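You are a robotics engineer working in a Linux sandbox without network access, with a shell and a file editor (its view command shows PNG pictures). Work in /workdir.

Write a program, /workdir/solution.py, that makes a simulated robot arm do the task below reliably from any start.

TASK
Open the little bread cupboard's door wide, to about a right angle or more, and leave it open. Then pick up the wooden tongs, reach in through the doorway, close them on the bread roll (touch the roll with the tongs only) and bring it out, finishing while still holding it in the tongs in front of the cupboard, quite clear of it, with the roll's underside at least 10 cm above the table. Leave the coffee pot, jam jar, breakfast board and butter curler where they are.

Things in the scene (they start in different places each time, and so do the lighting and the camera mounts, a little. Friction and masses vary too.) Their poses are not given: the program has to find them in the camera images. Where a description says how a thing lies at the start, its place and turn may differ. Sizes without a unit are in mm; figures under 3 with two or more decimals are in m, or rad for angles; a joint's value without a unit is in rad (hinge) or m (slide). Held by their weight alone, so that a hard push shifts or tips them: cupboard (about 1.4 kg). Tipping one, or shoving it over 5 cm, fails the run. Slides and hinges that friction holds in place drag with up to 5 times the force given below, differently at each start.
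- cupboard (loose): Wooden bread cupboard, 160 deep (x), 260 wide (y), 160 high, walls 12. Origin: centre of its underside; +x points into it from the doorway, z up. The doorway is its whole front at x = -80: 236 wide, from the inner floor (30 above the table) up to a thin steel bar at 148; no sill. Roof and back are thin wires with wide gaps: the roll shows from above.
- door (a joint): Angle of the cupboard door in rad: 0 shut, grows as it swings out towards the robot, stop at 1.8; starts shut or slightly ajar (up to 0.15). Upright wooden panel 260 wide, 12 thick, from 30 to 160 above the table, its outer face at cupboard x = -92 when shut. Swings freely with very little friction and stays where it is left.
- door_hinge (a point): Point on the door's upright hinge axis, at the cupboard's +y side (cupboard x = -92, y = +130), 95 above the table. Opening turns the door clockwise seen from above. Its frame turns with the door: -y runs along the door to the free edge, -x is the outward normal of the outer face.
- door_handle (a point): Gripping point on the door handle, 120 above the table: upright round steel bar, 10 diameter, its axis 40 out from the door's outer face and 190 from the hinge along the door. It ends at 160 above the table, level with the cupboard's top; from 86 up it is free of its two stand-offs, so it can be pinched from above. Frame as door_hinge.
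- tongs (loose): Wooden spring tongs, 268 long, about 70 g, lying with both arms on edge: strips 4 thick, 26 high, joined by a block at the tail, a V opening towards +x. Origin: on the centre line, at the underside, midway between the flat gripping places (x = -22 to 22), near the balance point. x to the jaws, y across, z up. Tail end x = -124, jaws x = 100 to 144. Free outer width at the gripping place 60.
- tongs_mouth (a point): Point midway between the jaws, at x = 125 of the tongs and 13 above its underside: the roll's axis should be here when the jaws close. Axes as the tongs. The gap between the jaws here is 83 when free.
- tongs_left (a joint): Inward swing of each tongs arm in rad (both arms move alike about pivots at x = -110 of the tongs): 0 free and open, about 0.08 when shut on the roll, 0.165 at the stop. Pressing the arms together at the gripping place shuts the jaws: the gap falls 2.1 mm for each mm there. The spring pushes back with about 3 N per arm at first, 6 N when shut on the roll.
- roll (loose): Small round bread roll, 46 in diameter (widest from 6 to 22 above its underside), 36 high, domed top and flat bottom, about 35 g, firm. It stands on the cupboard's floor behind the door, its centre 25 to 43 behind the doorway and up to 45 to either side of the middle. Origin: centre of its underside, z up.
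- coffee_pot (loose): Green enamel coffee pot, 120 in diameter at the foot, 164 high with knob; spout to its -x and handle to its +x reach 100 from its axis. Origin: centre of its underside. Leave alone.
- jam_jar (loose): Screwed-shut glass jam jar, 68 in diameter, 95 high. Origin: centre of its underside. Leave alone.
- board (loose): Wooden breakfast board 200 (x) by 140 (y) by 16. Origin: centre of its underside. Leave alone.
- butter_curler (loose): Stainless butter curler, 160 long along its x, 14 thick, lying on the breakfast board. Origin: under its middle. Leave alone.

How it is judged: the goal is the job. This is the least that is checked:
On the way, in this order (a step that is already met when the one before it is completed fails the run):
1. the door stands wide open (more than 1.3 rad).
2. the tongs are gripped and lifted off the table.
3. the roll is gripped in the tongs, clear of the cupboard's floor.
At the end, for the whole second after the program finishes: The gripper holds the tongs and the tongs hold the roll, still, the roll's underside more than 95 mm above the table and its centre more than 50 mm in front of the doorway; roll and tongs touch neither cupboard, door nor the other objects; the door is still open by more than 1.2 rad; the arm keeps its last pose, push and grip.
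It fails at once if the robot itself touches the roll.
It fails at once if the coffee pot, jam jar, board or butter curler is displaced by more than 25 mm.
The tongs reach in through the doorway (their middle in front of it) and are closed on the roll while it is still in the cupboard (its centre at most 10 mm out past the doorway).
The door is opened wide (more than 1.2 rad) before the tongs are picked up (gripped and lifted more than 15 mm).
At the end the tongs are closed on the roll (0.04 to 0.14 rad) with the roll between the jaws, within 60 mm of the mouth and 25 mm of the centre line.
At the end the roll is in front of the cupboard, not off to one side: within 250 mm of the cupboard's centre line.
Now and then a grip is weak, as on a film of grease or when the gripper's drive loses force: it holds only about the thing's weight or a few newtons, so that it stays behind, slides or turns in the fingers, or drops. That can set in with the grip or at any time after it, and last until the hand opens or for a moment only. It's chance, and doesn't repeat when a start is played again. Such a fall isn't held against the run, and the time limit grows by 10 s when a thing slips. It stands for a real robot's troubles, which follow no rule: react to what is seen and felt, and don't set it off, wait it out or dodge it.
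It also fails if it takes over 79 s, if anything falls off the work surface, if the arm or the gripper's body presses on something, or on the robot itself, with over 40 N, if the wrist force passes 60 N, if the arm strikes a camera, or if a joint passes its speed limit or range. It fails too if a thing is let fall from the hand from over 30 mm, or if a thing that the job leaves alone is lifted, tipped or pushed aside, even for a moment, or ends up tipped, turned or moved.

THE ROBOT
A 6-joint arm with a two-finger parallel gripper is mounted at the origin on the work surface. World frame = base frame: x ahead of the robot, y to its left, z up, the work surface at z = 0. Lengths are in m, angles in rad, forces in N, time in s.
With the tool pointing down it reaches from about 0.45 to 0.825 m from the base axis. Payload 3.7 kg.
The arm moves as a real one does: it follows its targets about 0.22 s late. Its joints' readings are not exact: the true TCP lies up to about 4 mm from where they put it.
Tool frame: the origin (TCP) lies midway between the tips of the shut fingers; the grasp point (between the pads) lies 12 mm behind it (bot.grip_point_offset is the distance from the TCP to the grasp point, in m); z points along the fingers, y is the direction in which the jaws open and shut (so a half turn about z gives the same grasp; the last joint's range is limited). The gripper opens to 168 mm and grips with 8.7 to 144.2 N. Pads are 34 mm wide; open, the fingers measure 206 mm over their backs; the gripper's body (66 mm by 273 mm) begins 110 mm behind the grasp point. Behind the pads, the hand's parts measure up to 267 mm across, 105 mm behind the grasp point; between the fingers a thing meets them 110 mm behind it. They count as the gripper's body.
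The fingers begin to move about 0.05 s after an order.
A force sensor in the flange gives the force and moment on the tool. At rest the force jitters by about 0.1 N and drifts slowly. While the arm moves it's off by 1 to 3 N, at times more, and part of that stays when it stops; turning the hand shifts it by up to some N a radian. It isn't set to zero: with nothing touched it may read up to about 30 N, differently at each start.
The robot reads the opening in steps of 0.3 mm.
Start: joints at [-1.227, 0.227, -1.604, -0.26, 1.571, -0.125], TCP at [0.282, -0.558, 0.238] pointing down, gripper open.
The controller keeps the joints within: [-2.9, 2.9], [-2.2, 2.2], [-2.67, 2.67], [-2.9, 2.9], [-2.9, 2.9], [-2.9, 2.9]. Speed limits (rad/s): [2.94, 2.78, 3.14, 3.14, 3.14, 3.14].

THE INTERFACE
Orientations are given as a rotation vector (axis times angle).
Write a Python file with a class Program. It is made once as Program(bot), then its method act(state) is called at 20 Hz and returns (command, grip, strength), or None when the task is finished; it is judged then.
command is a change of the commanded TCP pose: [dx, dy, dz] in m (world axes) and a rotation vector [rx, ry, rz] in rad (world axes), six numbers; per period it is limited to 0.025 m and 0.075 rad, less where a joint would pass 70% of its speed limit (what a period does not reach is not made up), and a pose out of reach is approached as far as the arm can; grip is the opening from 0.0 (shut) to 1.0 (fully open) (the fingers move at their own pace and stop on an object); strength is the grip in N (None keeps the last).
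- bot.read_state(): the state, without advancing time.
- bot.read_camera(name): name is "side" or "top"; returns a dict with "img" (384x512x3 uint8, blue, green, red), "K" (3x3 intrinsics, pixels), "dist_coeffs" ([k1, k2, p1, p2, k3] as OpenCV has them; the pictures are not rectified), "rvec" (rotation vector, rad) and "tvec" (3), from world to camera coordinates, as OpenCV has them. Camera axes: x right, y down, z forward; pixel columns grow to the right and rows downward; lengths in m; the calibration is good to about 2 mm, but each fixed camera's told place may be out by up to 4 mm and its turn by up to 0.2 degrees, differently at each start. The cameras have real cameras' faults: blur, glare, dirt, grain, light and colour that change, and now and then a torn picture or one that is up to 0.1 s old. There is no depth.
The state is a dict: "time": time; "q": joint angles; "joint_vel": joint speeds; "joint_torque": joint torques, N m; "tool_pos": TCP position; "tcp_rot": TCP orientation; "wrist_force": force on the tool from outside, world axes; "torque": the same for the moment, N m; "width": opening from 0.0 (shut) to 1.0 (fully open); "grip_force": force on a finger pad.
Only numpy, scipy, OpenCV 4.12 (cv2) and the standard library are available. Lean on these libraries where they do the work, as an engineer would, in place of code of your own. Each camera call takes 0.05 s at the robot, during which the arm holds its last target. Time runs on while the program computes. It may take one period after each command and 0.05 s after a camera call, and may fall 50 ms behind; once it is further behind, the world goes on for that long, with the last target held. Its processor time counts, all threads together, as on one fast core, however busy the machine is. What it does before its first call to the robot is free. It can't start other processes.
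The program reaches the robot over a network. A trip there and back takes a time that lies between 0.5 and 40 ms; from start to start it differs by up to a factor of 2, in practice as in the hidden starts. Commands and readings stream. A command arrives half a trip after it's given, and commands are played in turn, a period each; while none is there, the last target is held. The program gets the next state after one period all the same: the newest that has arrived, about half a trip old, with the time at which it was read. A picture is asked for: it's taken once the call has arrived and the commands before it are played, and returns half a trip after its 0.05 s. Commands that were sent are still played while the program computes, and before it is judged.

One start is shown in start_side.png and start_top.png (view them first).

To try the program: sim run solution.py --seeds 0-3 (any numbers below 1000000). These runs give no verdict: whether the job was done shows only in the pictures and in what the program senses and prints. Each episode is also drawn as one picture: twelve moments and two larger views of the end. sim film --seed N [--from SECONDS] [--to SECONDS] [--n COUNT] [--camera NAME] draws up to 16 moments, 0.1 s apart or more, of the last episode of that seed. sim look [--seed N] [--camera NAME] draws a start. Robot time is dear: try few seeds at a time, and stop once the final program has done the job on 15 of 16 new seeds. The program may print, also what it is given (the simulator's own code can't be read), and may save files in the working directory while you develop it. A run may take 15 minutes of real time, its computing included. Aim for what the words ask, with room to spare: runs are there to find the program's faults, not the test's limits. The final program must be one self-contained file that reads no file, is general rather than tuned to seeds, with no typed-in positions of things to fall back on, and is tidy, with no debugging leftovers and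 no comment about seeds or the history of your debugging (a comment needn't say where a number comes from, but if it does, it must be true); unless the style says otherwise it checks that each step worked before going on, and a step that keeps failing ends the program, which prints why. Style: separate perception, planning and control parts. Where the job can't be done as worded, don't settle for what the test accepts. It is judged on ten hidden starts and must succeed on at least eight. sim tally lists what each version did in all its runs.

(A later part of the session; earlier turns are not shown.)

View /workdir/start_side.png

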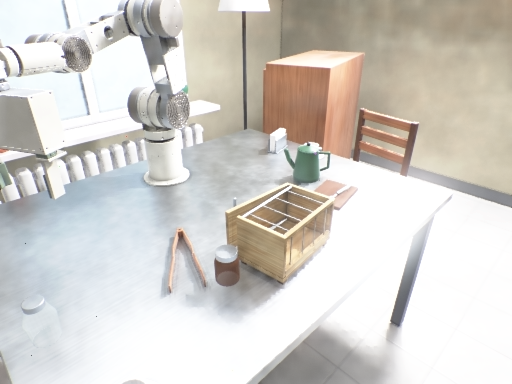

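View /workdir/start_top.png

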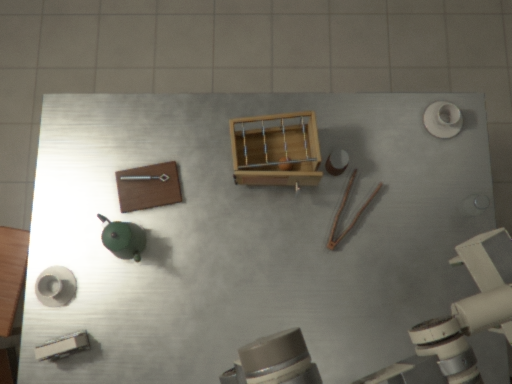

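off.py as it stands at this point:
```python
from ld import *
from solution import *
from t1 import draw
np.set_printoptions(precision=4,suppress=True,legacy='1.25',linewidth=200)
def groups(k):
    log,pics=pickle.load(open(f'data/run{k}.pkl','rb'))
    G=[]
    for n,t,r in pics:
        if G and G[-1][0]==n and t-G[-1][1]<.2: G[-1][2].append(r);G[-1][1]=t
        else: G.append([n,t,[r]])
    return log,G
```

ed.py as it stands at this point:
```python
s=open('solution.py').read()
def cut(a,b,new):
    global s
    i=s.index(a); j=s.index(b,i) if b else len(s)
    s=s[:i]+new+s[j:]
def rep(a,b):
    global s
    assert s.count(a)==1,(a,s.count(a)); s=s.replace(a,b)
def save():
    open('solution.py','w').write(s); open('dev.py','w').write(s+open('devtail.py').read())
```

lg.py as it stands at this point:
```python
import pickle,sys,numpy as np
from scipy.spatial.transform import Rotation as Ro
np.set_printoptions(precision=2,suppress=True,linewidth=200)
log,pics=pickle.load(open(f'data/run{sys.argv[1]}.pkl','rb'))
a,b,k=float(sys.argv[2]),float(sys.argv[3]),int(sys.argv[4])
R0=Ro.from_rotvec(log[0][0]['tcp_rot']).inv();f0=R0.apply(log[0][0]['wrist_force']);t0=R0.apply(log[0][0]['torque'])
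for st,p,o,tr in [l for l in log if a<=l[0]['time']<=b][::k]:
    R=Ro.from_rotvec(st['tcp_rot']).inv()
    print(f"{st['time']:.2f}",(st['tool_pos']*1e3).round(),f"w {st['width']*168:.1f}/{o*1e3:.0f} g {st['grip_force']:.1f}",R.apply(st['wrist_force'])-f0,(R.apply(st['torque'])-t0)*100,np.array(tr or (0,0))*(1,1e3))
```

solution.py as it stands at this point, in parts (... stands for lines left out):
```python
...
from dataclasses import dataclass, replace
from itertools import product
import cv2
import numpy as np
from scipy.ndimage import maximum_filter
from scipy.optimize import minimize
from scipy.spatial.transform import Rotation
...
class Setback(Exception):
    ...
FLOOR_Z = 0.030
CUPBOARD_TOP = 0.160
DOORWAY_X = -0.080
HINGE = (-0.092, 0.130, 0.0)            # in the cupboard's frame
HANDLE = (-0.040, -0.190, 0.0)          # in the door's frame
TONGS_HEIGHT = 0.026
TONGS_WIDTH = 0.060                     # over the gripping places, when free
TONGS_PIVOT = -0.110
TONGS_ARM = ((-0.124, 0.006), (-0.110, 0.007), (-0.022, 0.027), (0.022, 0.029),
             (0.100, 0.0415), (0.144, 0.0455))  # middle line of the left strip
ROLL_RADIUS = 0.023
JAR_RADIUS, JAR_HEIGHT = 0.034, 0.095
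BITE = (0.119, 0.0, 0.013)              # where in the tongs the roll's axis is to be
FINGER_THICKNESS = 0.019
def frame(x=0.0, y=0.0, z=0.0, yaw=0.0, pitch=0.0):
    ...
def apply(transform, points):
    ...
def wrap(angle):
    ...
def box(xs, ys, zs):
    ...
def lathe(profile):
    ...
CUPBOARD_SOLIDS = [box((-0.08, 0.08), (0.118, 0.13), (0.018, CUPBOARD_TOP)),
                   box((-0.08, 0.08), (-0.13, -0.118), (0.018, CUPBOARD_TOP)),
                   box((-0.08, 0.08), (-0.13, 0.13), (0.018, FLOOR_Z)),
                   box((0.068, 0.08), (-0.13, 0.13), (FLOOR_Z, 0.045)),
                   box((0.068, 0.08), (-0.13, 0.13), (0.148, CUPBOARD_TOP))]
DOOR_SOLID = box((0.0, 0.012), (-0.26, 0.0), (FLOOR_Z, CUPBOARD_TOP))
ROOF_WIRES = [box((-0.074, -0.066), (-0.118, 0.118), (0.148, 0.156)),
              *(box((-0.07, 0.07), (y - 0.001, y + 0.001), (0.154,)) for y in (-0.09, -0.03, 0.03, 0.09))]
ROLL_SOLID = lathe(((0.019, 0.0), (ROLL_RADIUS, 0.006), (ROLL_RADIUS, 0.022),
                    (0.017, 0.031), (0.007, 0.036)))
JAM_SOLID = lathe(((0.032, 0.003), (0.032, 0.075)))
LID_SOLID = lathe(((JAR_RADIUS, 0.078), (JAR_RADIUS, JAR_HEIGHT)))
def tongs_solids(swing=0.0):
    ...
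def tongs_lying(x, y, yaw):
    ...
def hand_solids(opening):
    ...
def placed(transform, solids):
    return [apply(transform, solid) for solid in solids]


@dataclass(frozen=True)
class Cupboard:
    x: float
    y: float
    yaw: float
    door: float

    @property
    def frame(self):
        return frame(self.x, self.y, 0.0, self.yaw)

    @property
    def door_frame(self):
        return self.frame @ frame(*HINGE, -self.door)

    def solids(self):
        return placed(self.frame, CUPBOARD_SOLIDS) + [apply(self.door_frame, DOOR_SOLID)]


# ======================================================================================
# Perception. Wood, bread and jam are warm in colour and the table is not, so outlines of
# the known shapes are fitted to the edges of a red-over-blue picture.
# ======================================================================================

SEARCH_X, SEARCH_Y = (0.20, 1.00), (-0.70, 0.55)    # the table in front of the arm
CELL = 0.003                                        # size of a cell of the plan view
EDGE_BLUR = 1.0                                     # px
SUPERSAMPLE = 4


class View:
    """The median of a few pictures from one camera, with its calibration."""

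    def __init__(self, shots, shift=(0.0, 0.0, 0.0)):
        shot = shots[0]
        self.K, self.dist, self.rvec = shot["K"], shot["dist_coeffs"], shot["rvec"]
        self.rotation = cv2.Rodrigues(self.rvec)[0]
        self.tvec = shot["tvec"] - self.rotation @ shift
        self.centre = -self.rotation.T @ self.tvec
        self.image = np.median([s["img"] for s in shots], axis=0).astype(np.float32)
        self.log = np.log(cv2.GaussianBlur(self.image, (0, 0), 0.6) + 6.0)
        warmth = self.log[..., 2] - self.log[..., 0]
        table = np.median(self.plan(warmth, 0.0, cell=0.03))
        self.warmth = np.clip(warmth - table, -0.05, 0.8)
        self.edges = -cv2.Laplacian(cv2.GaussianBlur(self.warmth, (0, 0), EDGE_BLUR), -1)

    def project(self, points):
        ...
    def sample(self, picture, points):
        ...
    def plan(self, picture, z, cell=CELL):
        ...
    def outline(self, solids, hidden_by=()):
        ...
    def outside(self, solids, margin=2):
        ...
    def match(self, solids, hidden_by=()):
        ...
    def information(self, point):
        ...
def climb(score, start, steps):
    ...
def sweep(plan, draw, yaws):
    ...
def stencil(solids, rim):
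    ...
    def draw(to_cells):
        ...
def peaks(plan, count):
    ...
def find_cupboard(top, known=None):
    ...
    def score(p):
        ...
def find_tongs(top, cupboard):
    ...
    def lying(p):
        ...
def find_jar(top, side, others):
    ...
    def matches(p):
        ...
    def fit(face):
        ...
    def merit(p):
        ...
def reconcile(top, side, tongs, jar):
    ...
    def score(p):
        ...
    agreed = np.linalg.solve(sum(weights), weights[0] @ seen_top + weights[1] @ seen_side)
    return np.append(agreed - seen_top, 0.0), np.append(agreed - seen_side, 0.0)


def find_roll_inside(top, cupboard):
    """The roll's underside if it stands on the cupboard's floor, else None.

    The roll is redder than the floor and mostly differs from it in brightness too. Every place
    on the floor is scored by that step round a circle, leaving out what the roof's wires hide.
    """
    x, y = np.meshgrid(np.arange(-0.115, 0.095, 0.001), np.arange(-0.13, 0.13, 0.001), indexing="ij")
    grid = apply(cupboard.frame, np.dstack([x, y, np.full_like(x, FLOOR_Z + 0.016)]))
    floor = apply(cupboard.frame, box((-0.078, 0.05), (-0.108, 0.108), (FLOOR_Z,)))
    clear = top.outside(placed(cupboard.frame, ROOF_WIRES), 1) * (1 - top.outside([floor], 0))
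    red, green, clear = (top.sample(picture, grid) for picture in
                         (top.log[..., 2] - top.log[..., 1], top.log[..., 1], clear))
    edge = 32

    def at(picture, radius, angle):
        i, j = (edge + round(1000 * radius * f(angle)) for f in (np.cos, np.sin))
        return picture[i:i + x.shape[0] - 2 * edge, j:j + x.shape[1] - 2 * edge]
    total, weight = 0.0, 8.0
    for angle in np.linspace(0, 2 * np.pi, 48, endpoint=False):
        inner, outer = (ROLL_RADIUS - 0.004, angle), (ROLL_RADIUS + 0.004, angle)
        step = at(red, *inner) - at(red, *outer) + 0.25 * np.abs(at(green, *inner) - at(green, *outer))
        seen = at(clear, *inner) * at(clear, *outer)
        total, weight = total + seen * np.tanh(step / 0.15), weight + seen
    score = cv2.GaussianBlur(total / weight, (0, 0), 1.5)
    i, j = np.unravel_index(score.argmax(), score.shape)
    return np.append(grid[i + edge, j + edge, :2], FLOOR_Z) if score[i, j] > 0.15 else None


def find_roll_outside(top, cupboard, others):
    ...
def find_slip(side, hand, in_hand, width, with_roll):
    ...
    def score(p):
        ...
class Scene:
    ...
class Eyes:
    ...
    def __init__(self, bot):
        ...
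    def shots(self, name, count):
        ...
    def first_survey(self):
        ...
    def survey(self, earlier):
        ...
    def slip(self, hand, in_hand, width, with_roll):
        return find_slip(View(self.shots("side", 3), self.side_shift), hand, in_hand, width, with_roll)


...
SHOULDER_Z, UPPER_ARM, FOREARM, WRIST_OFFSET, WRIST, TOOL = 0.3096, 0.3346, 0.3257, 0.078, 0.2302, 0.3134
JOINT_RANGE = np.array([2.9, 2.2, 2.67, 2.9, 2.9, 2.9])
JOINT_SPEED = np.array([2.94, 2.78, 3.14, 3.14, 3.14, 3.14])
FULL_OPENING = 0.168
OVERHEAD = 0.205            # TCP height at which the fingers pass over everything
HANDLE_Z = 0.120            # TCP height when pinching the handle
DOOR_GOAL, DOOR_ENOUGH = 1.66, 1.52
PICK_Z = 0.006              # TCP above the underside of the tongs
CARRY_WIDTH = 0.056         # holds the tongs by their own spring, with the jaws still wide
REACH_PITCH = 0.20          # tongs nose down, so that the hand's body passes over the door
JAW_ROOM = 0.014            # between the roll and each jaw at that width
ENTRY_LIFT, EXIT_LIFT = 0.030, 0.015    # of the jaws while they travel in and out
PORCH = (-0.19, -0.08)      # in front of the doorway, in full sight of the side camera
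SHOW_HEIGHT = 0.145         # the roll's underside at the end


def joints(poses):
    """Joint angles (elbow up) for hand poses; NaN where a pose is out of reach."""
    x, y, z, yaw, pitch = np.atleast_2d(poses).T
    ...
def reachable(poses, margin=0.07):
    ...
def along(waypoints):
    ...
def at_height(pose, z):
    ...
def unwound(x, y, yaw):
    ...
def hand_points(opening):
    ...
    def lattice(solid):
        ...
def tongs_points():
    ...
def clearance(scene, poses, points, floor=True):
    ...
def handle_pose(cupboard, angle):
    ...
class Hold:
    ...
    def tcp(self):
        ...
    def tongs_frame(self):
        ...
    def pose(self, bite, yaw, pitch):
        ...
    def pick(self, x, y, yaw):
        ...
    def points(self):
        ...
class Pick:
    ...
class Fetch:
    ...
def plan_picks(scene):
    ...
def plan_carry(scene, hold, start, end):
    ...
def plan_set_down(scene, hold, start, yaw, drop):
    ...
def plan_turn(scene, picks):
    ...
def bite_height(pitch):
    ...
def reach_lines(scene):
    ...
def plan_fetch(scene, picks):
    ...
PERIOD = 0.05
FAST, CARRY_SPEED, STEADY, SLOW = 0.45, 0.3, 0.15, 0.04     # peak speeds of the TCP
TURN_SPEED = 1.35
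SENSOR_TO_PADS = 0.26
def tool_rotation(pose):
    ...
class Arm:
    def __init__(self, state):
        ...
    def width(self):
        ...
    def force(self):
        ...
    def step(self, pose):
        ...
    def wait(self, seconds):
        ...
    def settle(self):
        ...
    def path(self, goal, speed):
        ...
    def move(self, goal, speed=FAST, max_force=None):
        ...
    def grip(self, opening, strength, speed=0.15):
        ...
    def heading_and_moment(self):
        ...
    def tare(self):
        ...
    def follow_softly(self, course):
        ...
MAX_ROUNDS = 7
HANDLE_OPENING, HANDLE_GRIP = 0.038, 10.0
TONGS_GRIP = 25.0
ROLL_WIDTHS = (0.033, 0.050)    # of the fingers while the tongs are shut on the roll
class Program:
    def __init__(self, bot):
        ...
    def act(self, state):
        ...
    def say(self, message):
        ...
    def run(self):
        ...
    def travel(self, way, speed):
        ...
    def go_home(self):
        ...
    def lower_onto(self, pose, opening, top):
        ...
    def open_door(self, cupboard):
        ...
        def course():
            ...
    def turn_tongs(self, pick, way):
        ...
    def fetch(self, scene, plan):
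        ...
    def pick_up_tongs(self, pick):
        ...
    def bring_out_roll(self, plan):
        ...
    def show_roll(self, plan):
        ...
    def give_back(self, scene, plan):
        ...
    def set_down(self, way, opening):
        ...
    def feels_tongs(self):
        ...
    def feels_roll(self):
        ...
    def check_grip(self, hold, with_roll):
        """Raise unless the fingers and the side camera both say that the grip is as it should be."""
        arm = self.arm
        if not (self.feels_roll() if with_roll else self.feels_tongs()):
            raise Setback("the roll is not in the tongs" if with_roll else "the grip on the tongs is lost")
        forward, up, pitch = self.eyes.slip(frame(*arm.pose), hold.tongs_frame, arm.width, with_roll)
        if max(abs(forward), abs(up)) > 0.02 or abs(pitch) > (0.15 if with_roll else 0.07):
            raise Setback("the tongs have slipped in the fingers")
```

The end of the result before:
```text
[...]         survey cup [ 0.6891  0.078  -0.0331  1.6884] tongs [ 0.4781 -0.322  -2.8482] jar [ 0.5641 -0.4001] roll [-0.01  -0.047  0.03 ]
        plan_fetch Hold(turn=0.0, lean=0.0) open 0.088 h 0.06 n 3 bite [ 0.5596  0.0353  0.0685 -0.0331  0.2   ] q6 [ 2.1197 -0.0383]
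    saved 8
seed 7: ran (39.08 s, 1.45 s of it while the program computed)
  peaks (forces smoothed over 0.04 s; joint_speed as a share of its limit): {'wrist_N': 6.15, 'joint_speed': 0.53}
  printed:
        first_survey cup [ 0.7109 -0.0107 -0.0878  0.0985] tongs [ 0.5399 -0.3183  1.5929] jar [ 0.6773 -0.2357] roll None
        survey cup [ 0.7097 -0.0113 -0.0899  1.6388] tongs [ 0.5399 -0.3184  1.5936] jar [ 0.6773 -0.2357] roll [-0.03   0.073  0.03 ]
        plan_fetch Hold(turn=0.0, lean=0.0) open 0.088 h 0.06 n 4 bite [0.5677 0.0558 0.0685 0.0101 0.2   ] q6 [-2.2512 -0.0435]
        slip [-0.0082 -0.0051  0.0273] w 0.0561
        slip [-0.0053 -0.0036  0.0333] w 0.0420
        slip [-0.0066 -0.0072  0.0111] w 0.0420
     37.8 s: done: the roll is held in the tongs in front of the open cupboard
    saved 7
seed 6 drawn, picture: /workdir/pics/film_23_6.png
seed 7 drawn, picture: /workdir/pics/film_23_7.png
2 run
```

```bash
cd /workdir; cat > v2.py <<'E'
from off import *
import sys
def looks(k):
    log,G=groups(k); T=np.array([l[0]['time'] for l in log])
    for n,t,s in G:
        if n=='side' and t>10:
            l=log[np.searchsorted(T,t-.17)-1]
            yield View(s),l[1],l[0]['width']*.168
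if __name__=='__main__':
  out=[]
  for k,j in ((8,0),(7,0),(3,2),(4,0)):
    v,p,w=list(looks(k))[j];H=frame(*p);so=placed(H@Hold(0,0).tongs_frame,tongs_solids((.06-w)/.22))
    x,y=v.project(p[:3])[0].astype(int);W=np.s_[y-45:y+45,x-50:x+70]
    g=lambda a:cv2.resize(cv2.cvtColor(a[W].clip(0,255).astype('u1'),cv2.COLOR_GRAY2BGR),None,fx=4,fy=4)
    out+=[draw(v,[],W,4),draw(v,so+placed(H,hand_solids(w)),W,4),g(v.warmth*500+40)]
  cv2.imwrite('m.png',grid(out,3))
E
python3 v2.py
```

View /workdir/m.png

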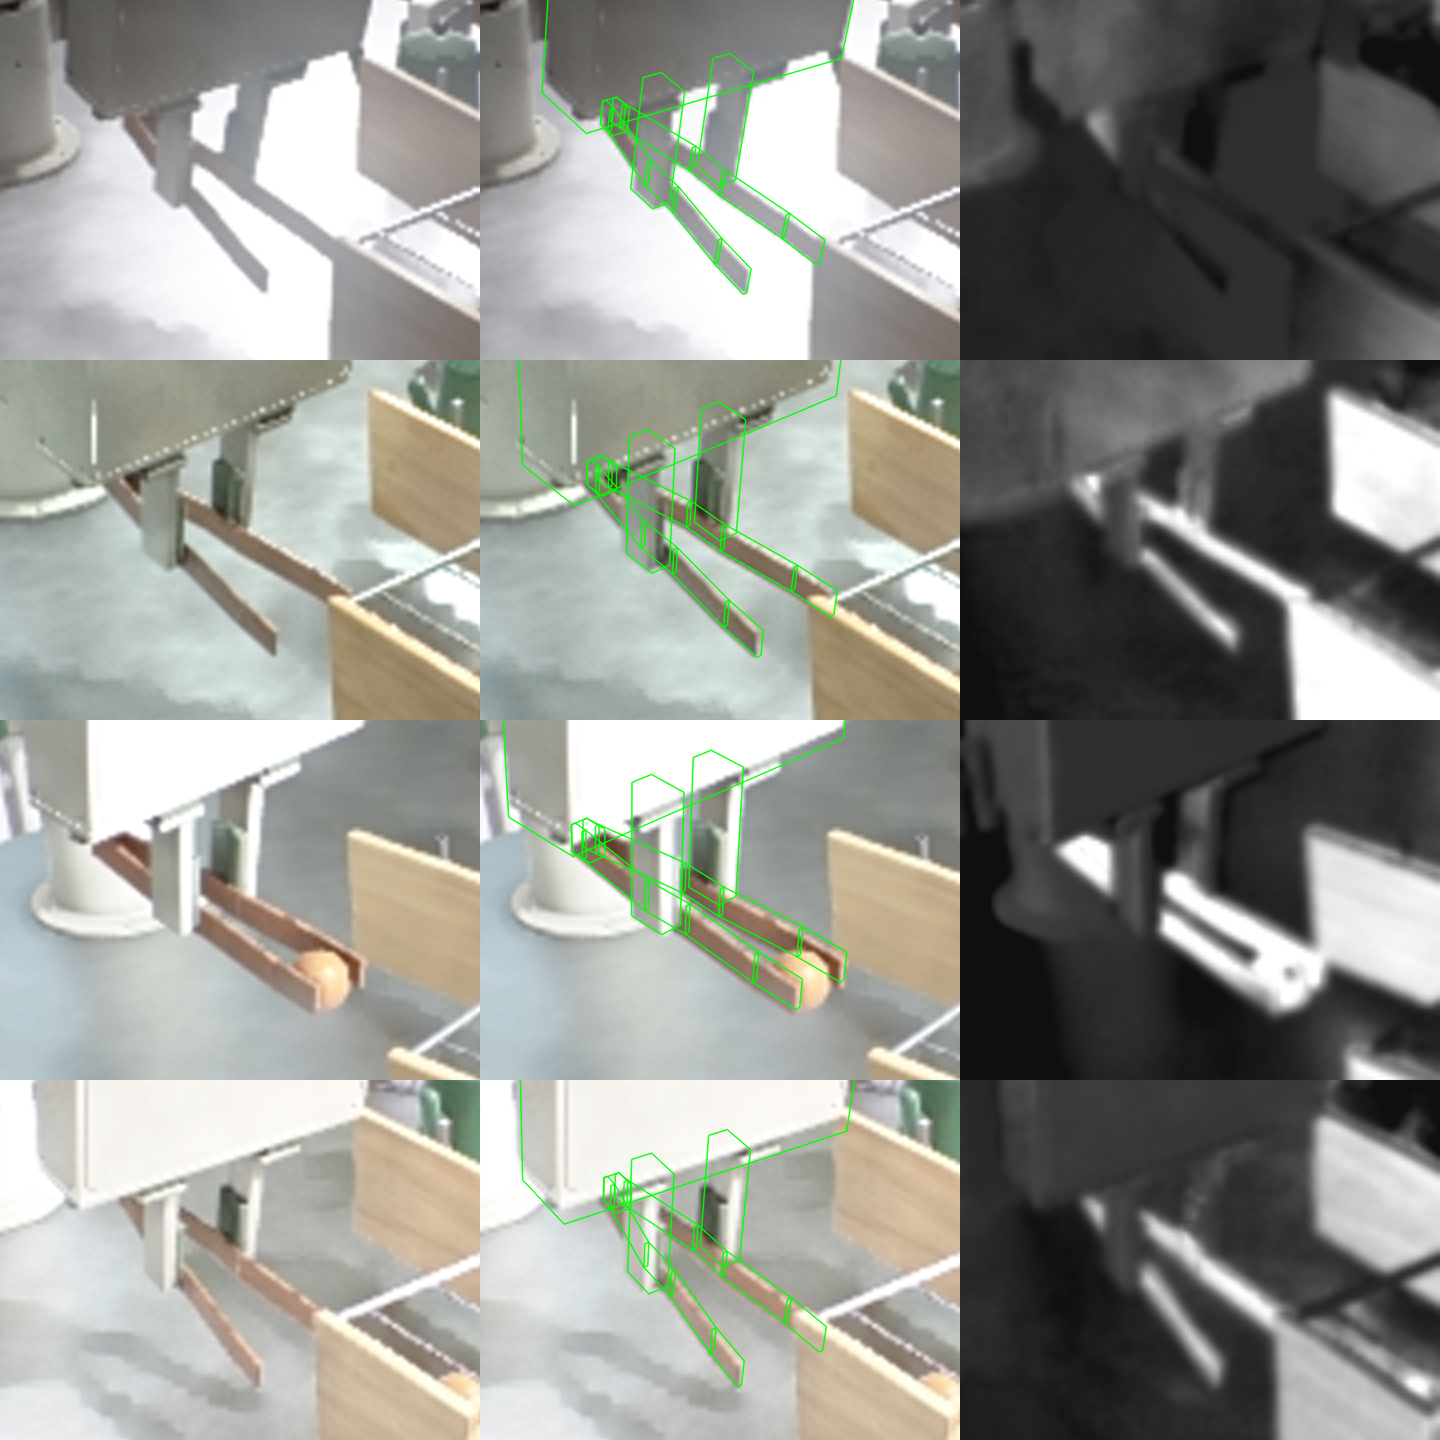

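```bash
cd /workdir; python3 - <<'E'
from ed import *
rep('''    """The median of a few pictures from one camera, with its calibration."""

    def __init__(self, shots, shift=(0.0, 0.0, 0.0)):''','''    """The median of a few pictures from one camera, with its calibration.

    `shift` corrects the camera's place. `darkness` lets dark count as warm, for things seen
    against glare, which washes out their colour.
    """

    def __init__(self, shots, shift=(0.0, 0.0, 0.0), darkness=0.0):''')
rep('''        self.edges = -cv2.Laplacian(cv2.GaussianBlur(self.warmth, (0, 0), EDGE_BLUR), -1)''','''        cue = self.warmth - darkness * self.log[..., 0]
        self.edges = -cv2.Laplacian(cv2.GaussianBlur(cue, (0, 0), EDGE_BLUR), -1)''')
rep('''View(self.shots("side", 3), self.side_shift), hand''','''View(self.shots("side", 3), self.side_shift, darkness=0.6), hand''')
rep('PORCH = (-0.19, -0.08) ','PORCH = (-0.195, -0.09)')
save()
E
sed -i 's/yield View(s),/yield View(s,darkness=.6),/' v2.py
python3 - <<'E'
from v2 import *
for k in (0,3,4,5,7,8):
    for v,p,w in looks(k):
        H=frame(*p);I=Hold(0,0).tongs_frame;wr=w<.05
        r=find_slip(v,H,I,w,wr)
        fake=[find_slip(v,H,I@frame(z=.013)@frame(pitch=-a)@frame(z=-.013),w,wr)[2] for a in (.1,.3,.7)]
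        print(k,r,'injected',np.array(fake))
E
sim run dev.py --seeds 8-11
```

```text
0 [ 0.0036  0.0024 -0.936 ] injected [-0.8364 -0.6367 -0.2266]
0 [-0.0044 -0.003   0.0233] injected [0.1391 0.3289 0.7133]
0 [ 0.0102 -0.0016  0.0274] injected [0.1227 0.3334 0.7329]
0 [ 0.0118 -0.0069 -0.0046] injected [0.1039 0.3077 0.713 ]
3 [-0.0054 -0.0019  0.0097] injected [0.1087 0.3201 0.7104]
3 [-0.002  -0.001   0.0357] injected [0.1577 0.3523 0.7436]
3 [-0.0042 -0.0028  0.0564] injected [0.1601 0.3535 0.7627]
4 [-0.0013 -0.0034  0.0209] injected [0.1114 0.3211 0.7044]
4 [-0.0008  0.0001  0.0085] injected [0.1238 0.3101 0.7174]
4 [-0.0061 -0.0038  0.029 ] injected [0.1087 0.3125 0.7128]
5 [ 0.0016 -0.0063 -0.0131] injected [0.0952 0.3034 0.695 ]
5 [-0.0013 -0.0032  0.0173] injected [0.0898 0.299  0.726 ]
5 [-0.0052 -0.0083 -0.0064] injected [0.0789 0.278  0.6809]
7 [-0.008  -0.0026  0.0259] injected [0.1214 0.3188 0.7244]
7 [-0.0071 -0.0017  0.0362] injected [0.1395 0.334  0.7669]
7 [-0.0059 -0.004   0.03  ] injected [0.1098 0.3107 0.7004]
8 [-0.0011 -0.001   0.021 ] injected [0.1102 0.3143 0.7088]
8 [ 0.004  -0.0014  0.0028] injected [0.1143 0.3131 0.713 ]
8 [ 0.0027 -0.0009  0.0136] injected [0.112  0.3131 0.7219]
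seed 8: ran (36.51 s, 1.47 s of it while the program computed)
  peaks (forces smoothed over 0.04 s; joint_speed as a share of its limit): {'wrist_N': 6.81, 'joint_speed': 0.44}
  printed:
        first_survey cup [ 0.7208 -0.0047  0.0999  0.0913] tongs [ 0.4391 -0.2702 -1.1698] jar [ 0.6693 -0.2739] roll None
        survey cup [ 0.7204 -0.0051  0.1026  1.6528] tongs [ 0.4391 -0.2702 -1.1702] jar [ 0.6693 -0.2739] roll [-0.032  0.044  0.03 ]
        plan_fetch Hold(turn=0.0, lean=0.0) open 0.088 h 0.06 n 3 bite [0.5667 0.0233 0.0685 0.1026 0.2   ] q6 [ 0.4667 -0.1762]
        slip [-0.0127 -0.0066  0.0449] w 0.0561
        slip [-0.0078 -0.0053  0.0479] w 0.0417
        slip [-0.0086 -0.0071  0.0412] w 0.0417
     35.2 s: done: the roll is held in the tongs in front of the open cupboard
    saved 11
seed 9: ran (37.46 s, 1.53 s of it while the program computed)
  peaks (forces smoothed over 0.04 s; joint_speed as a share of its limit): {'wrist_N': 6.24, 'joint_speed': 0.51}
  printed:
        first_survey cup [ 0.6574 -0.1442  0.0955  0.1233] tongs [ 0.375  -0.2469 -2.4811] jar [ 0.5835 -0.3912] roll None
        survey cup [ 0.6569 -0.1451  0.0874  1.6833] tongs [ 0.375  -0.2467 -2.4836] jar [ 0.5835 -0.3912] roll [-0.036  0.052  0.03 ]
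        plan_fetch Hold(turn=0.0, lean=0.0) open 0.088 h 0.06 n 3 bite [ 0.4989 -0.1067  0.0685  0.0874  0.2   ] q6 [ 1.7271 -0.3961]
        slip [ 0.0019 -0.003  -0.0044] w 0.0561
        slip [-0.0044  0.0008  0.0228] w 0.0423
        slip [-0.0033 -0.0035  0.0099] w 0.0423
     36.2 s: done: the roll is held in the tongs in front of the open cupboard
    saved 9
seed 10: stopped at 79.00 s: out of time (79.0 s, 2.68 s of it while the program computed)
  peaks (forces smoothed over 0.04 s; joint_speed as a share of its limit): {'wrist_N': 6.41, 'joint_speed': 0.51}
  printed:
        first_survey cup [ 0.7327  0.0575 -0.1255  0.0535] tongs [ 0.4654 -0.3588 -1.8773] jar [ 0.5945 -0.2517] roll None
        survey cup [ 0.7324  0.0578 -0.1263  1.645 ] tongs [ 0.4654 -0.3586 -1.8752] jar [ 0.5945 -0.2517] roll [-0.019 -0.05   0.03 ]
        plan_fetch Hold(turn=0.0, lean=0.0) open 0.088 h 0.06 n 4 bite [ 0.5902  0.0255  0.0685 -0.1263  0.2   ] q6 [1.0855 0.0328]
        slip [-0.0024 -0.0015  0.0047] w 0.0561
     40.4 s: setback: the roll is not in the tongs
        survey cup [ 0.7324  0.0579 -0.1269  1.644 ] tongs [ 0.4615 -0.3587 -1.8788] jar [ 0.5945 -0.2517] roll [-0.018 -0.051  0.03 ]
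        plan_fetch Hold(turn=0.0, lean=0.0) open 0.088 h 0.06 n 4 bite [ 0.591   0.0245  0.0685 -0.1269  0.2   ] q6 [1.0842 0.0319]
        slip [-0.0056 -0.0004  0.0165] w 0.0561
     67.4 s: setback: the roll is not in the tongs
        survey cup [ 0.7323  0.0578 -0.1274  1.6431] tongs [ 0.4581 -0.3574 -1.8828] jar [ 0.5945 -0.2517] roll [-0.018 -0.05   0.03 ]
        plan_fetch Hold(turn=0.0, lean=0.0) open 0.088 h 0.06 n 4 bite [ 0.5911  0.0255  0.0685 -0.1274  0.2   ] q6 [1.0856 0.034 ]
    saved 12
seed 11: ran (36.8 s, 1.47 s of it while the program computed)
  peaks (forces smoothed over 0.04 s; joint_speed as a share of its limit): {'wrist_N': 6.02, 'joint_speed': 0.52}
  printed:
        first_survey cup [ 0.683  -0.1098 -0.1689  0.1279] tongs [ 0.4585 -0.4056  1.1184] jar [ 0.6009 -0.392 ] roll None
        survey cup [ 0.6822 -0.1105 -0.1611  1.6459] tongs [ 0.4582 -0.4057  1.1172] jar [ 0.6009 -0.392 ] roll [-0.051  0.037  0.03 ]
        plan_fetch Hold(turn=0.0, lean=0.0) open 0.088 h 0.06 n 3 bite [ 0.5213 -0.0469  0.0685 -0.1611  0.2   ] q6 [-1.9697 -0.0684]
        slip [-0.0058 -0.0068  0.0007] w 0.0561
        slip [-0.0062 -0.0027  0.0126] w 0.0423
        slip [-0.0058 -0.0059  0.0035] w 0.0423
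     35.5 s: done: the roll is held in the tongs in front of the open cupboard
    saved 10
seed 8 drawn, picture: /workdir/pics/film_27_8.png
seed 9 drawn, picture: /workdir/pics/film_27_9.png
seed 10 drawn, picture: /workdir/pics/film_27_10.png
seed 11 drawn, picture: /workdir/pics/film_27_11.png
4 run
```

```bash
cd /workdir; python3 lg.py 12 28 34 6; cat > v3.py <<'E'
from off import *
import sys
out=[]
for k in map(int,sys.argv[1:]):
    log,G=groups(k); v=View([g for g in G if g[0]=='top'][1][2]); c=find_cupboard(v); r=find_roll_inside(v,c)
    print(k,None if r is None else apply(np.linalg.inv(c.frame),r))
    x,y=v.project([c.x-.02,c.y,.06])[0].astype(int); w=np.s_[y-25:y+28,x-42:x+42]
    rg=v.log[...,2]-v.log[...,1]
    out+=[np.hstack([draw(v,[],w,3),draw(v,[apply(frame(*r),ROLL_SOLID)] if r is not None else [],w,3),cv2.resize(cv2.cvtColor(((rg[w]-np.median(rg[w]))*500+100).clip(0,255).astype('u1'),cv2.COLOR_GRAY2BGR),None,fx=3,fy=3)])]
cv2.imwrite('m.png',grid(out,2))
E
python3 v3.py 0 1 2 3 4 5 7 8 9 10 11 12
```

View /workdir/m.png

```text
28.02 [475.  39.  99.] w 56.1/56 g 3.2 [14.41 -4.47  0.09] [ -8.09  25.19 -28.47] [0.01 0.01]
28.32 [491.  38. 100.] w 56.1/56 g 3.2 [14.87 -4.4   0.83] [ -7.71  24.58 -29.22] [0.01 0.01]
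28.62 [518.  35.  99.] w 56.1/56 g 3.2 [15.18 -4.98  0.46] [ -9.32  28.57 -28.13] [0.01 0.01]
28.92 [546.  32.  99.] w 56.1/56 g 3.2 [15.04 -4.84 -0.19] [-10.47  28.9  -28.79] [0.01 0.01]
29.22 [574.  28.  98.] w 56.1/56 g 3.2 [15.26 -4.27  0.02] [-10.52  32.86 -27.82] [0.01 0.01]
29.52 [588.  26.  98.] w 56.1/56 g 3.2 [15.52 -5.3  -0.17] [-11.93  32.84 -28.91] [0.01 0.01]
29.82 [591.  25.  92.] w 56.1/56 g 3.3 [15.3  -5.05 -0.63] [-10.5   26.81 -29.71] [0.01 0.01]
30.12 [590.  25.  81.] w 56.1/56 g 3.2 [15.47 -4.79 -0.51] [ -8.8   26.53 -30.52] [0.01 0.01]
30.42 [590.  25.  70.] w 56.1/56 g 3.2 [14.99 -5.06  0.56] [-11.71  27.02 -26.91] [0.01 0.01]
30.72 [590.  25.  69.] w 52.0/48 g 3.8 [14.92 -5.23 -0.84] [ -8.81  28.03 -28.89] [0.01 0.01]
31.02 [590.  25.  69.] w 42.0/38 g 6.9 [15.07 -4.88 -0.92] [-12.79  26.6  -28.93] [0.01 0.01]
31.32 [590.  25.  69.] w 32.0/27 g 9.0 [15.18 -5.2  -0.63] [-13.5   26.39 -28.05] [0.01 0.01]
31.62 [590.  25.  69.] w 24.7/24 g 24.3 [15.17 -5.25 -0.8 ] [-12.71  25.37 -27.8 ] [0.01 0.01]
31.92 [590.  25.  69.] w 39.1/56 g 7.5 [15.23 -4.93 -0.53] [-14.07  27.57 -28.75] [0.01 0.01]
32.22 [590.  25.  69.] w 56.1/56 g 3.2 [15.47 -4.95 -0.59] [-12.73  26.32 -27.7 ] [0.01 0.01]
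32.52 [589.  25.  69.] w 56.1/56 g 3.2 [15.6  -4.58  0.34] [-12.37  27.75 -29.76] [0.01 0.01]
32.82 [591.  25.  82.] w 56.1/56 g 3.2 [15.64 -4.69  0.09] [ -8.93  27.25 -29.58] [0.01 0.01]
33.12 [586.  26.  83.] w 56.1/56 g 3.2 [16.44 -4.75  0.31] [ -9.41  39.28 -31.76] [0.01 0.01]
33.42 [555.  29.  84.] w 56.1/56 g 3.2 [16.08 -4.75  0.26] [-10.41  29.53 -31.3 ] [0.01 0.01]
33.72 [513.  34.  85.] w 56.1/56 g 3.2 [16.23 -4.76  0.26] [ -8.33  25.14 -31.88] [0.01 0.01]
0 [-0.049 -0.006  0.03 ]
1 [-0.017  0.026  0.03 ]
2 [-0.03  -0.029  0.03 ]
3 [-0.02  -0.011  0.03 ]
4 [-0.054 -0.009  0.03 ]
5 [-0.021  0.059  0.03 ]
7 [-0.03   0.073  0.03 ]
8 [-0.009 -0.048  0.03 ]
9 [-0.036  0.052  0.03 ]
10 [-0.05   0.037  0.03 ]
11 [-0.032  0.044  0.03 ]
12 [-0.019 -0.05   0.03 ]
```

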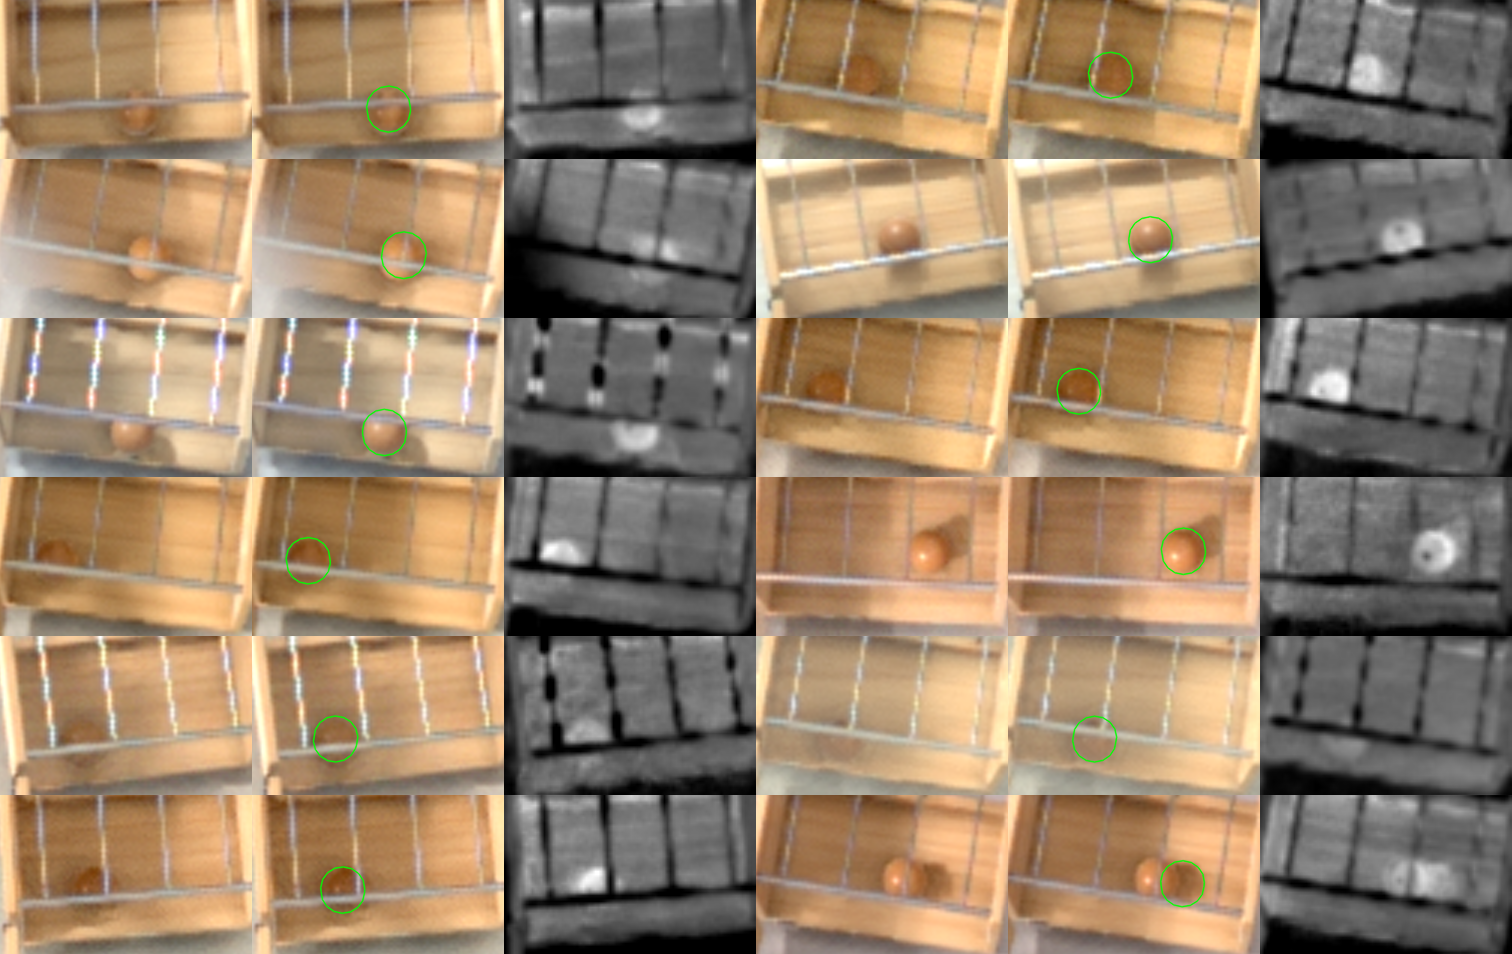

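```bash
cd /workdir; cat > t5.py <<'E'
from off import *
import sys,os
def prep(k):
    log,G=groups(k); top=View([g for g in G if g[0]=='top'][1][2]); cupboard=find_cupboard(top)
    x, y = np.meshgrid(np.arange(-0.115, 0.095, 0.001), np.arange(-0.13, 0.13, 0.001), indexing="ij")
    grid_ = apply(cupboard.frame, np.dstack([x, y, np.full_like(x, FLOOR_Z + 0.016)]))
    floor = apply(cupboard.frame, box((-0.078, 0.05), (-0.108, 0.108), (FLOOR_Z,)))
    clear = top.outside(placed(cupboard.frame, ROOF_WIRES), 1) * (1 - top.outside([floor], 0))
    return [top.sample(p, grid_) for p in (top.log[..., 2] - top.log[..., 1], top.log[..., 1], clear)]+[x,y]
def sc(D,k,g,area,sat=.15):
    red,green,clear,x,y=D
    if k is None:
        m=clear>.99; k=np.clip(-np.polyfit(green[m],red[m],1)[0],0,.4)
    red=red+k*green; edge=32
    def at(picture, radius, angle):
        i, j = (edge + round(1000 * radius * f(angle)) for f in (np.cos, np.sin))
        return picture[i:i + x.shape[0] - 2 * edge, j:j + x.shape[1] - 2 * edge]
    total, weight = 0.0, 8.0
    for angle in np.linspace(0, 2 * np.pi, 48, endpoint=False):
        inner, outer = (ROLL_RADIUS - 0.005, angle), (ROLL_RADIUS + 0.004, angle)
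        step = at(red, *inner) - at(red, *outer) + g * np.abs(at(green, *inner) - at(green, *outer))
        seen = at(clear, *inner) * at(clear, *outer)
        total, weight = total + seen * np.tanh(step / sat), weight + seen
    s = cv2.GaussianBlur(total / weight, (0, 0), 1.5)
    return s,x[edge:-edge,edge:-edge],y[edge:-edge,edge:-edge],k
if __name__=='__main__':
  K=[0,1,2,3,4,5,7,8,9,10,11,12];DD=[prep(k) for k in K]
  truth=[]
  for D,k in zip(DD,K):
    s,x,y,_=sc(D,0,.25,0);i=s.argmax();truth.append((x.flat[i],y.flat[i]) if k!=12 else (-.016,-.022))
  print([round(sc(D,None,0,0)[3],2) for D in DD])
  for k,g,sat in product((0,None,.15,.25),(0,.12,.25),(.15,.07)):
    r=[]
    for D,t in zip(DD,truth):
        s,x,y,_=sc(D,k,g,0,sat);d=np.hypot(x-t[0],y-t[1]);r.append((s[d<.008].max(),s[d>.016].max(),d.flat[s.argmax()]*1e3))
    r=np.array(r);print(k,g,sat,'min',r[:,0].min().round(2),'ratio',(r[:,1]/r[:,0]).round(2),'d',r[:,2].round().astype(int))
E
python3 t5.py
```

```text
[0.1, 0.14, 0.18, 0.14, 0.06, 0.2, 0.14, 0.14, 0.07, 0.0, 0.17, 0.14]
0 0 0.15 min 0.22 ratio [0.54 0.52 0.6  0.46 0.49 0.39 0.47 0.53 0.38 0.51 0.55 1.26] d [ 1  1  1  0  0  1  0  1  1  1  0 28]
0 0 0.07 min 0.41 ratio [0.62 0.61 0.65 0.53 0.6  0.48 0.56 0.65 0.47 0.49 0.71 1.15] d [ 1  0  1  1  1  1  1  1  0  1  1 29]
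0 0.12 0.15 min 0.27 ratio [0.61 0.59 0.69 0.65 0.53 0.44 0.53 0.63 0.47 0.51 0.61 1.29] d [ 1  1  1  0  0  0  0  0  0  1  0 28]
0 0.12 0.07 min 0.49 ratio [0.69 0.68 0.74 0.71 0.66 0.55 0.64 0.79 0.59 0.51 0.78 1.09] d [ 1  0  0  1  0  1  2  0  0  1  1 29]
0 0.25 0.15 min 0.33 ratio [0.67 0.64 0.76 0.8  0.64 0.49 0.58 0.72 0.54 0.52 0.66 1.25] d [ 0  0  0  0  0  0  0  0  0  0  0 28]
0 0.25 0.07 min 0.55 ratio [0.75 0.74 0.85 0.8  0.79 0.62 0.72 0.89 0.69 0.55 0.84 1.05] d [ 1  1  1  1  0  2  2  1  0  1  7 29]
None 0 0.15 min 0.22 ratio [0.47 0.46 0.67 0.44 0.49 0.32 0.38 0.38 0.38 0.51 0.47 0.45] d [1 1 4 0 0 1 0 2 1 1 1 3]
None 0 0.07 min 0.41 ratio [0.55 0.55 0.72 0.48 0.6  0.38 0.45 0.51 0.47 0.49 0.58 0.5 ] d [1 1 3 1 1 0 1 1 1 1 0 3]
None 0.12 0.15 min 0.27 ratio [0.55 0.54 0.72 0.5  0.52 0.38 0.46 0.52 0.45 0.51 0.53 0.75] d [1 1 3 0 0 1 0 1 0 1 0 2]
None 0.12 0.07 min 0.49 ratio [0.63 0.65 0.79 0.58 0.65 0.47 0.55 0.63 0.56 0.51 0.69 0.82] d [1 1 2 1 0 0 1 0 0 1 1 2]
None 0.25 0.15 min 0.33 ratio [0.62 0.61 0.76 0.64 0.57 0.45 0.53 0.63 0.53 0.52 0.6  0.93] d [1 1 5 0 0 0 0 0 0 0 0 2]
None 0.25 0.07 min 0.55 ratio [0.73 0.73 0.85 0.7  0.74 0.56 0.63 0.78 0.68 0.55 0.77 0.94] d [1 0 7 1 0 1 1 1 0 1 1 1]
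0.15 0 0.15 min 0.15 ratio [0.43 0.45 0.66 0.45 0.48 0.34 0.37 0.37 0.39 0.83 0.48 0.46] d [1 1 3 0 1 1 0 2 1 2 1 3]
0.15 0 0.07 min 0.29 ratio [0.5  0.54 0.72 0.49 0.59 0.41 0.44 0.51 0.46 0.8  0.6  0.5 ] d [1 1 2 1 1 0 1 1 1 2 0 3]
0.15 0.12 0.15 min 0.2 ratio [0.52 0.54 0.71 0.5  0.52 0.4  0.46 0.5  0.42 0.71 0.54 0.7 ] d [1 1 2 0 1 1 0 1 1 2 0 3]
0.15 0.12 0.07 min 0.39 ratio [0.6  0.65 0.79 0.59 0.64 0.49 0.54 0.62 0.51 0.68 0.7  0.78] d [1 1 1 1 0 1 1 0 0 2 1 2]
0.15 0.25 0.15 min 0.26 ratio [0.6  0.61 0.76 0.62 0.55 0.46 0.53 0.62 0.51 0.62 0.6  0.89] d [1 1 2 0 0 0 0 0 0 1 0 2]
0.15 0.25 0.07 min 0.48 ratio [0.71 0.73 0.85 0.69 0.68 0.57 0.62 0.76 0.64 0.61 0.78 0.92] d [1 0 1 1 0 1 1 1 0 1 1 1]
0.25 0 0.15 min 0.1 ratio [0.41 0.4  0.68 0.59 0.48 0.29 0.31 0.37 0.45 1.35 0.43 0.47] d [  1   2   4   1   1   1   1   3   1 124   1   4]
0.25 0 0.07 min 0.21 ratio [0.43 0.48 0.73 0.59 0.58 0.35 0.35 0.49 0.52 1.23 0.51 0.52] d [  1   1   5   1   1   1   1   2   1 123   0   3]
0.25 0.12 0.15 min 0.16 ratio [0.5  0.5  0.72 0.59 0.51 0.37 0.4  0.52 0.49 1.01 0.5  0.54] d [  1   1   5   0   1   1   0   2   1 124   0   3]
0.25 0.12 0.07 min 0.31 ratio [0.55 0.61 0.79 0.63 0.63 0.46 0.55 0.65 0.56 0.91 0.63 0.62] d [1 1 6 1 1 0 1 1 1 2 0 2]
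0.25 0.25 0.15 min 0.22 ratio [0.59 0.58 0.76 0.61 0.55 0.43 0.52 0.63 0.52 0.82 0.56 0.65] d [1 1 9 0 1 1 0 1 1 1 0 2]
0.25 0.25 0.07 min 0.42 ratio [0.67 0.71 0.84 0.69 0.67 0.6  0.71 0.77 0.6  0.75 0.73 0.79] d [1 1 7 1 0 1 1 0 0 1 1 1]
```

```bash
cd /workdir; python3 - <<'E'
from ed import *
rep('''    The roll is redder than the floor and mostly differs from it in brightness too. Every place
    on the floor is scored by that step round a circle, leaving out what the roof's wires hide.
''','''    The roll is redder than wood of the same brightness (shaded wood is redder than lit wood).
    Every place is scored by that step round a circle, leaving out what the roof's wires hide.
''')
rep('''    edge = 32
''','''    shading = np.polyfit(green[clear > 0.99], red[clear > 0.99], 1)[0]
    red -= np.clip(shading, -0.3, 0.0) * green
    edge = 32
''')
rep('(ROLL_RADIUS - 0.004, angle)','(ROLL_RADIUS - 0.005, angle)')
rep('+ 0.25 * np.abs','+ 0.06 * np.abs')
rep('score[i, j] > 0.15','score[i, j] > 0.1')
rep('> 0.02 or abs(pitch) > (0.15 if with_roll else 0.07)','> 0.023 or abs(pitch) > (0.15 if with_roll else 0.085)')
save()
E
sim run dev.py --seeds 10; sim run dev.py --seeds 6; sim run dev.py --seeds 12-17
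```

```text
seed 10: ran (37.88 s, 1.39 s of it while the program computed)
  peaks (forces smoothed over 0.04 s; joint_speed as a share of its limit): {'wrist_N': 6.42, 'joint_speed': 0.51}
  printed:
        first_survey cup [ 0.7327  0.0575 -0.1255  0.0535] tongs [ 0.4654 -0.3588 -1.8773] jar [ 0.5945 -0.2517] roll None
        survey cup [ 0.7325  0.0579 -0.1259  1.6465] tongs [ 0.4654 -0.3587 -1.8769] jar [ 0.5945 -0.2517] roll [-0.018 -0.023  0.03 ]
        plan_fetch Hold(turn=0.0, lean=0.0) open 0.088 h 0.06 n 4 bite [ 0.5946  0.0522  0.0685 -0.1259  0.2   ] q6 [1.0872 0.0731]
        slip [-0.0023 -0.0012  0.0104] w 0.0561
        slip [-0.0042  0.0002  0.037 ] w 0.0420
        slip [-0.0071 -0.0017  0.0372] w 0.0420
     36.6 s: done: the roll is held in the tongs in front of the open cupboard
    saved 13
seed 10 drawn, picture: /workdir/pics/film_28_10.png
1 run
seed 6: ran (38.01 s, 1.48 s of it while the program computed)
  peaks (forces smoothed over 0.04 s; joint_speed as a share of its limit): {'wrist_N': 6.82, 'joint_speed': 0.54}
  printed:
        first_survey cup [ 0.6899  0.0782 -0.0402  0.0134] tongs [ 0.4773 -0.3189 -2.8567] jar [ 0.5641 -0.4001] roll None
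        survey cup [ 0.6891  0.0779 -0.0339  1.6888] tongs [ 0.4772 -0.3188 -2.8555] jar [ 0.5641 -0.4001] roll [-0.01  -0.046  0.03 ]
        plan_fetch Hold(turn=0.0, lean=0.0) open 0.088 h 0.06 n 3 bite [ 0.5596  0.0362  0.0685 -0.0339  0.2   ] q6 [ 2.1301 -0.0362]
        slip [-0.0112 -0.0055  0.0187] w 0.0561
        slip [-0.0082 -0.0041  0.0324] w 0.0420
        slip [-0.007  -0.0071  0.0053] w 0.0420
     36.7 s: done: the roll is held in the tongs in front of the open cupboard
    saved 14
seed 6 drawn, picture: /workdir/pics/film_29_6.png
1 run
seed 12: ran (39.02 s, 1.49 s of it while the program computed)
  peaks (forces smoothed over 0.04 s; joint_speed as a share of its limit): {'wrist_N': 6.86, 'joint_speed': 0.54}
  printed:
        first_survey cup [ 0.6431  0.1499 -0.1187  0.0503] tongs [ 0.4868 -0.3453 -2.7435] jar [ 0.5987 -0.1997] roll None
        survey cup [ 0.6421  0.1498 -0.1127  1.6712] tongs [ 0.4869 -0.3453 -2.744 ] jar [ 0.5987 -0.1997] roll [-0.026 -0.068  0.03 ]
        plan_fetch Hold(turn=0.0, lean=0.0) open 0.088 h 0.06 n 4 bite [ 0.4918  0.1019  0.0685 -0.1127  0.2   ] q6 [1.9961 0.1403]
        slip [-0.0027 -0.0034  0.022 ] w 0.0561
        slip [-0.0095 -0.0027  0.0377] w 0.0417
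        slip [-0.0095 -0.005   0.0363] w 0.0417
     37.7 s: done: the roll is held in the tongs in front of the open cupboard
    saved 18
seed 13: ran (38.21 s, 1.42 s of it while the program computed)
  peaks (forces smoothed over 0.04 s; joint_speed as a share of its limit): {'wrist_N': 5.37, 'joint_speed': 0.53}
  printed:
        first_survey cup [ 0.7408 -0.0584 -0.0839  0.153 ] tongs [ 0.5018 -0.3884  1.7891] jar [ 0.6215 -0.2718] roll None
        survey cup [ 0.7404 -0.0581 -0.0899  1.6425] tongs [ 0.5018 -0.3883  1.7895] jar [ 0.6215 -0.2718] roll [-0.024  0.026  0.03 ]
        plan_fetch Hold(turn=0.0, lean=0.0) open 0.088 h 0.06 n 3 bite [ 0.6013 -0.0195  0.0685 -0.0899  0.2   ] q6 [-2.5712 -0.0643]
        slip [-0.0008 -0.0017  0.007 ] w 0.0561
        slip [-0.0054  0.0014  0.017 ] w 0.0420
        slip [-0.0064 -0.002   0.0305] w 0.0420
     36.9 s: done: the roll is held in the tongs in front of the open cupboard
    saved 16
seed 14: ran (36.27 s, 1.44 s of it while the program computed)
  peaks (forces smoothed over 0.04 s; joint_speed as a share of its limit): {'wrist_N': 6.63, 'joint_speed': 0.45}
  printed:
        first_survey cup [0.7124 0.0308 0.1311 0.0323] tongs [ 0.4401 -0.3084 -0.3195] jar [ 0.64   -0.1983] roll None
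        survey cup [0.7119 0.031  0.1278 1.6305] tongs [ 0.44   -0.3082 -0.319 ] jar [ 0.64   -0.1983] roll [-0.037  0.08   0.03 ]
        plan_fetch Hold(turn=0.0, lean=0.0) open 0.088 h 0.06 n 3 bite [0.5514 0.0684 0.0685 0.2278 0.2   ] q6 [-0.4377 -0.2162]
        slip [-0.0029 -0.0045  0.0329] w 0.0561
        slip [-0.0009 -0.003   0.0552] w 0.0423
        slip [ 0.0004 -0.0064  0.0304] w 0.0423
     35.0 s: done: the roll is held in the tongs in front of the open cupboard
    saved 17
seed 15: ran (36.4 s, 1.47 s of it while the program computed)
  peaks (forces smoothed over 0.04 s; joint_speed as a share of its limit): {'wrist_N': 6.34, 'joint_speed': 0.48}
  printed:
        first_survey cup [ 0.6892 -0.0158 -0.1595  0.0302] tongs [ 0.3857 -0.2656 -1.7216] jar [ 0.6165 -0.3881] roll None
        survey cup [ 0.6884 -0.0153 -0.1687  1.6496] tongs [ 0.3858 -0.2655 -1.7221] jar [ 0.6165 -0.3881] roll [-0.014 -0.032  0.03 ]
        plan_fetch Hold(turn=0.0, lean=0.0) open 0.088 h 0.06 n 3 bite [ 0.5529 -0.0247  0.0685 -0.1687  0.2   ] q6 [ 0.9521 -0.0152]
        slip [-0.0007 -0.0008  0.0682] w 0.0561
        slip [-0.0035  0.0007  0.0386] w 0.0423
        slip [-0.006  -0.0009  0.0612] w 0.0423
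     35.1 s: done: the roll is held in the tongs in front of the open cupboard
    saved 15
seed 16: ran (36.45 s, 1.52 s of it while the program computed)
  peaks (forces smoothed over 0.04 s; joint_speed as a share of its limit): {'wrist_N': 6.95, 'joint_speed': 0.45}
  printed:
        first_survey cup [ 0.7363 -0.0622 -0.0567  0.0931] tongs [ 0.542  -0.1951  1.3469] jar [ 0.7272 -0.2666] roll None
        survey cup [ 0.7343 -0.0643 -0.0503  1.6584] tongs [ 0.5417 -0.1953  1.3467] jar [ 0.7272 -0.2666] roll [-0.044 -0.043  0.03 ]
        plan_fetch Hold(turn=0.0, lean=-0.15) open 0.088 h 0.06 n 3 bite [ 0.5708 -0.0992  0.071  -0.0503  0.05  ] q6 [-1.9102 -0.2497]
        slip [-0.0076 -0.0143 -0.025 ] w 0.0561
        slip [-0.0068 -0.0126  0.0105] w 0.0426
        slip [-0.0086 -0.0148  0.0034] w 0.0426
     35.1 s: done: the roll is held in the tongs in front of the open cupboard
    saved 20
seed 17: ran (37.16 s, 1.53 s of it while the program computed)
  peaks (forces smoothed over 0.04 s; joint_speed as a share of its limit): {'wrist_N': 6.62, 'joint_speed': 0.54}
  printed:
        first_survey cup [ 0.7468  0.0394 -0.0396  0.0579] tongs [ 0.407  -0.3402  1.2393] jar [ 0.6894 -0.2672] roll None
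        survey cup [ 0.7463  0.0393 -0.0399  1.6268] tongs [ 0.4071 -0.3401  1.239 ] jar [ 0.6894 -0.2672] roll [-0.053 -0.011  0.03 ]
        plan_fetch Hold(turn=0.0, lean=0.0) open 0.088 h 0.06 n 3 bite [ 0.575   0.0352  0.0685 -0.0399  0.2   ] q6 [-2.0825 -0.0307]
        slip [-0.0093 -0.0022  0.0086] w 0.0561
        slip [-0.0001 -0.0012  0.0063] w 0.0417
        slip [-0.0029 -0.0041 -0.001 ] w 0.0417
     35.9 s: done: the roll is held in the tongs in front of the open cupboard
    saved 19
seed 12 drawn, picture: /workdir/pics/film_35_12.png
seed 13 drawn, picture: /workdir/pics/film_35_13.png
seed 14 drawn, picture: /workdir/pics/film_35_14.png
seed 15 drawn, picture: /workdir/pics/film_35_15.png
seed 16 drawn, picture: /workdir/pics/film_35_16.png
seed 17 drawn, picture: /workdir/pics/film_35_17.png
6 run
```

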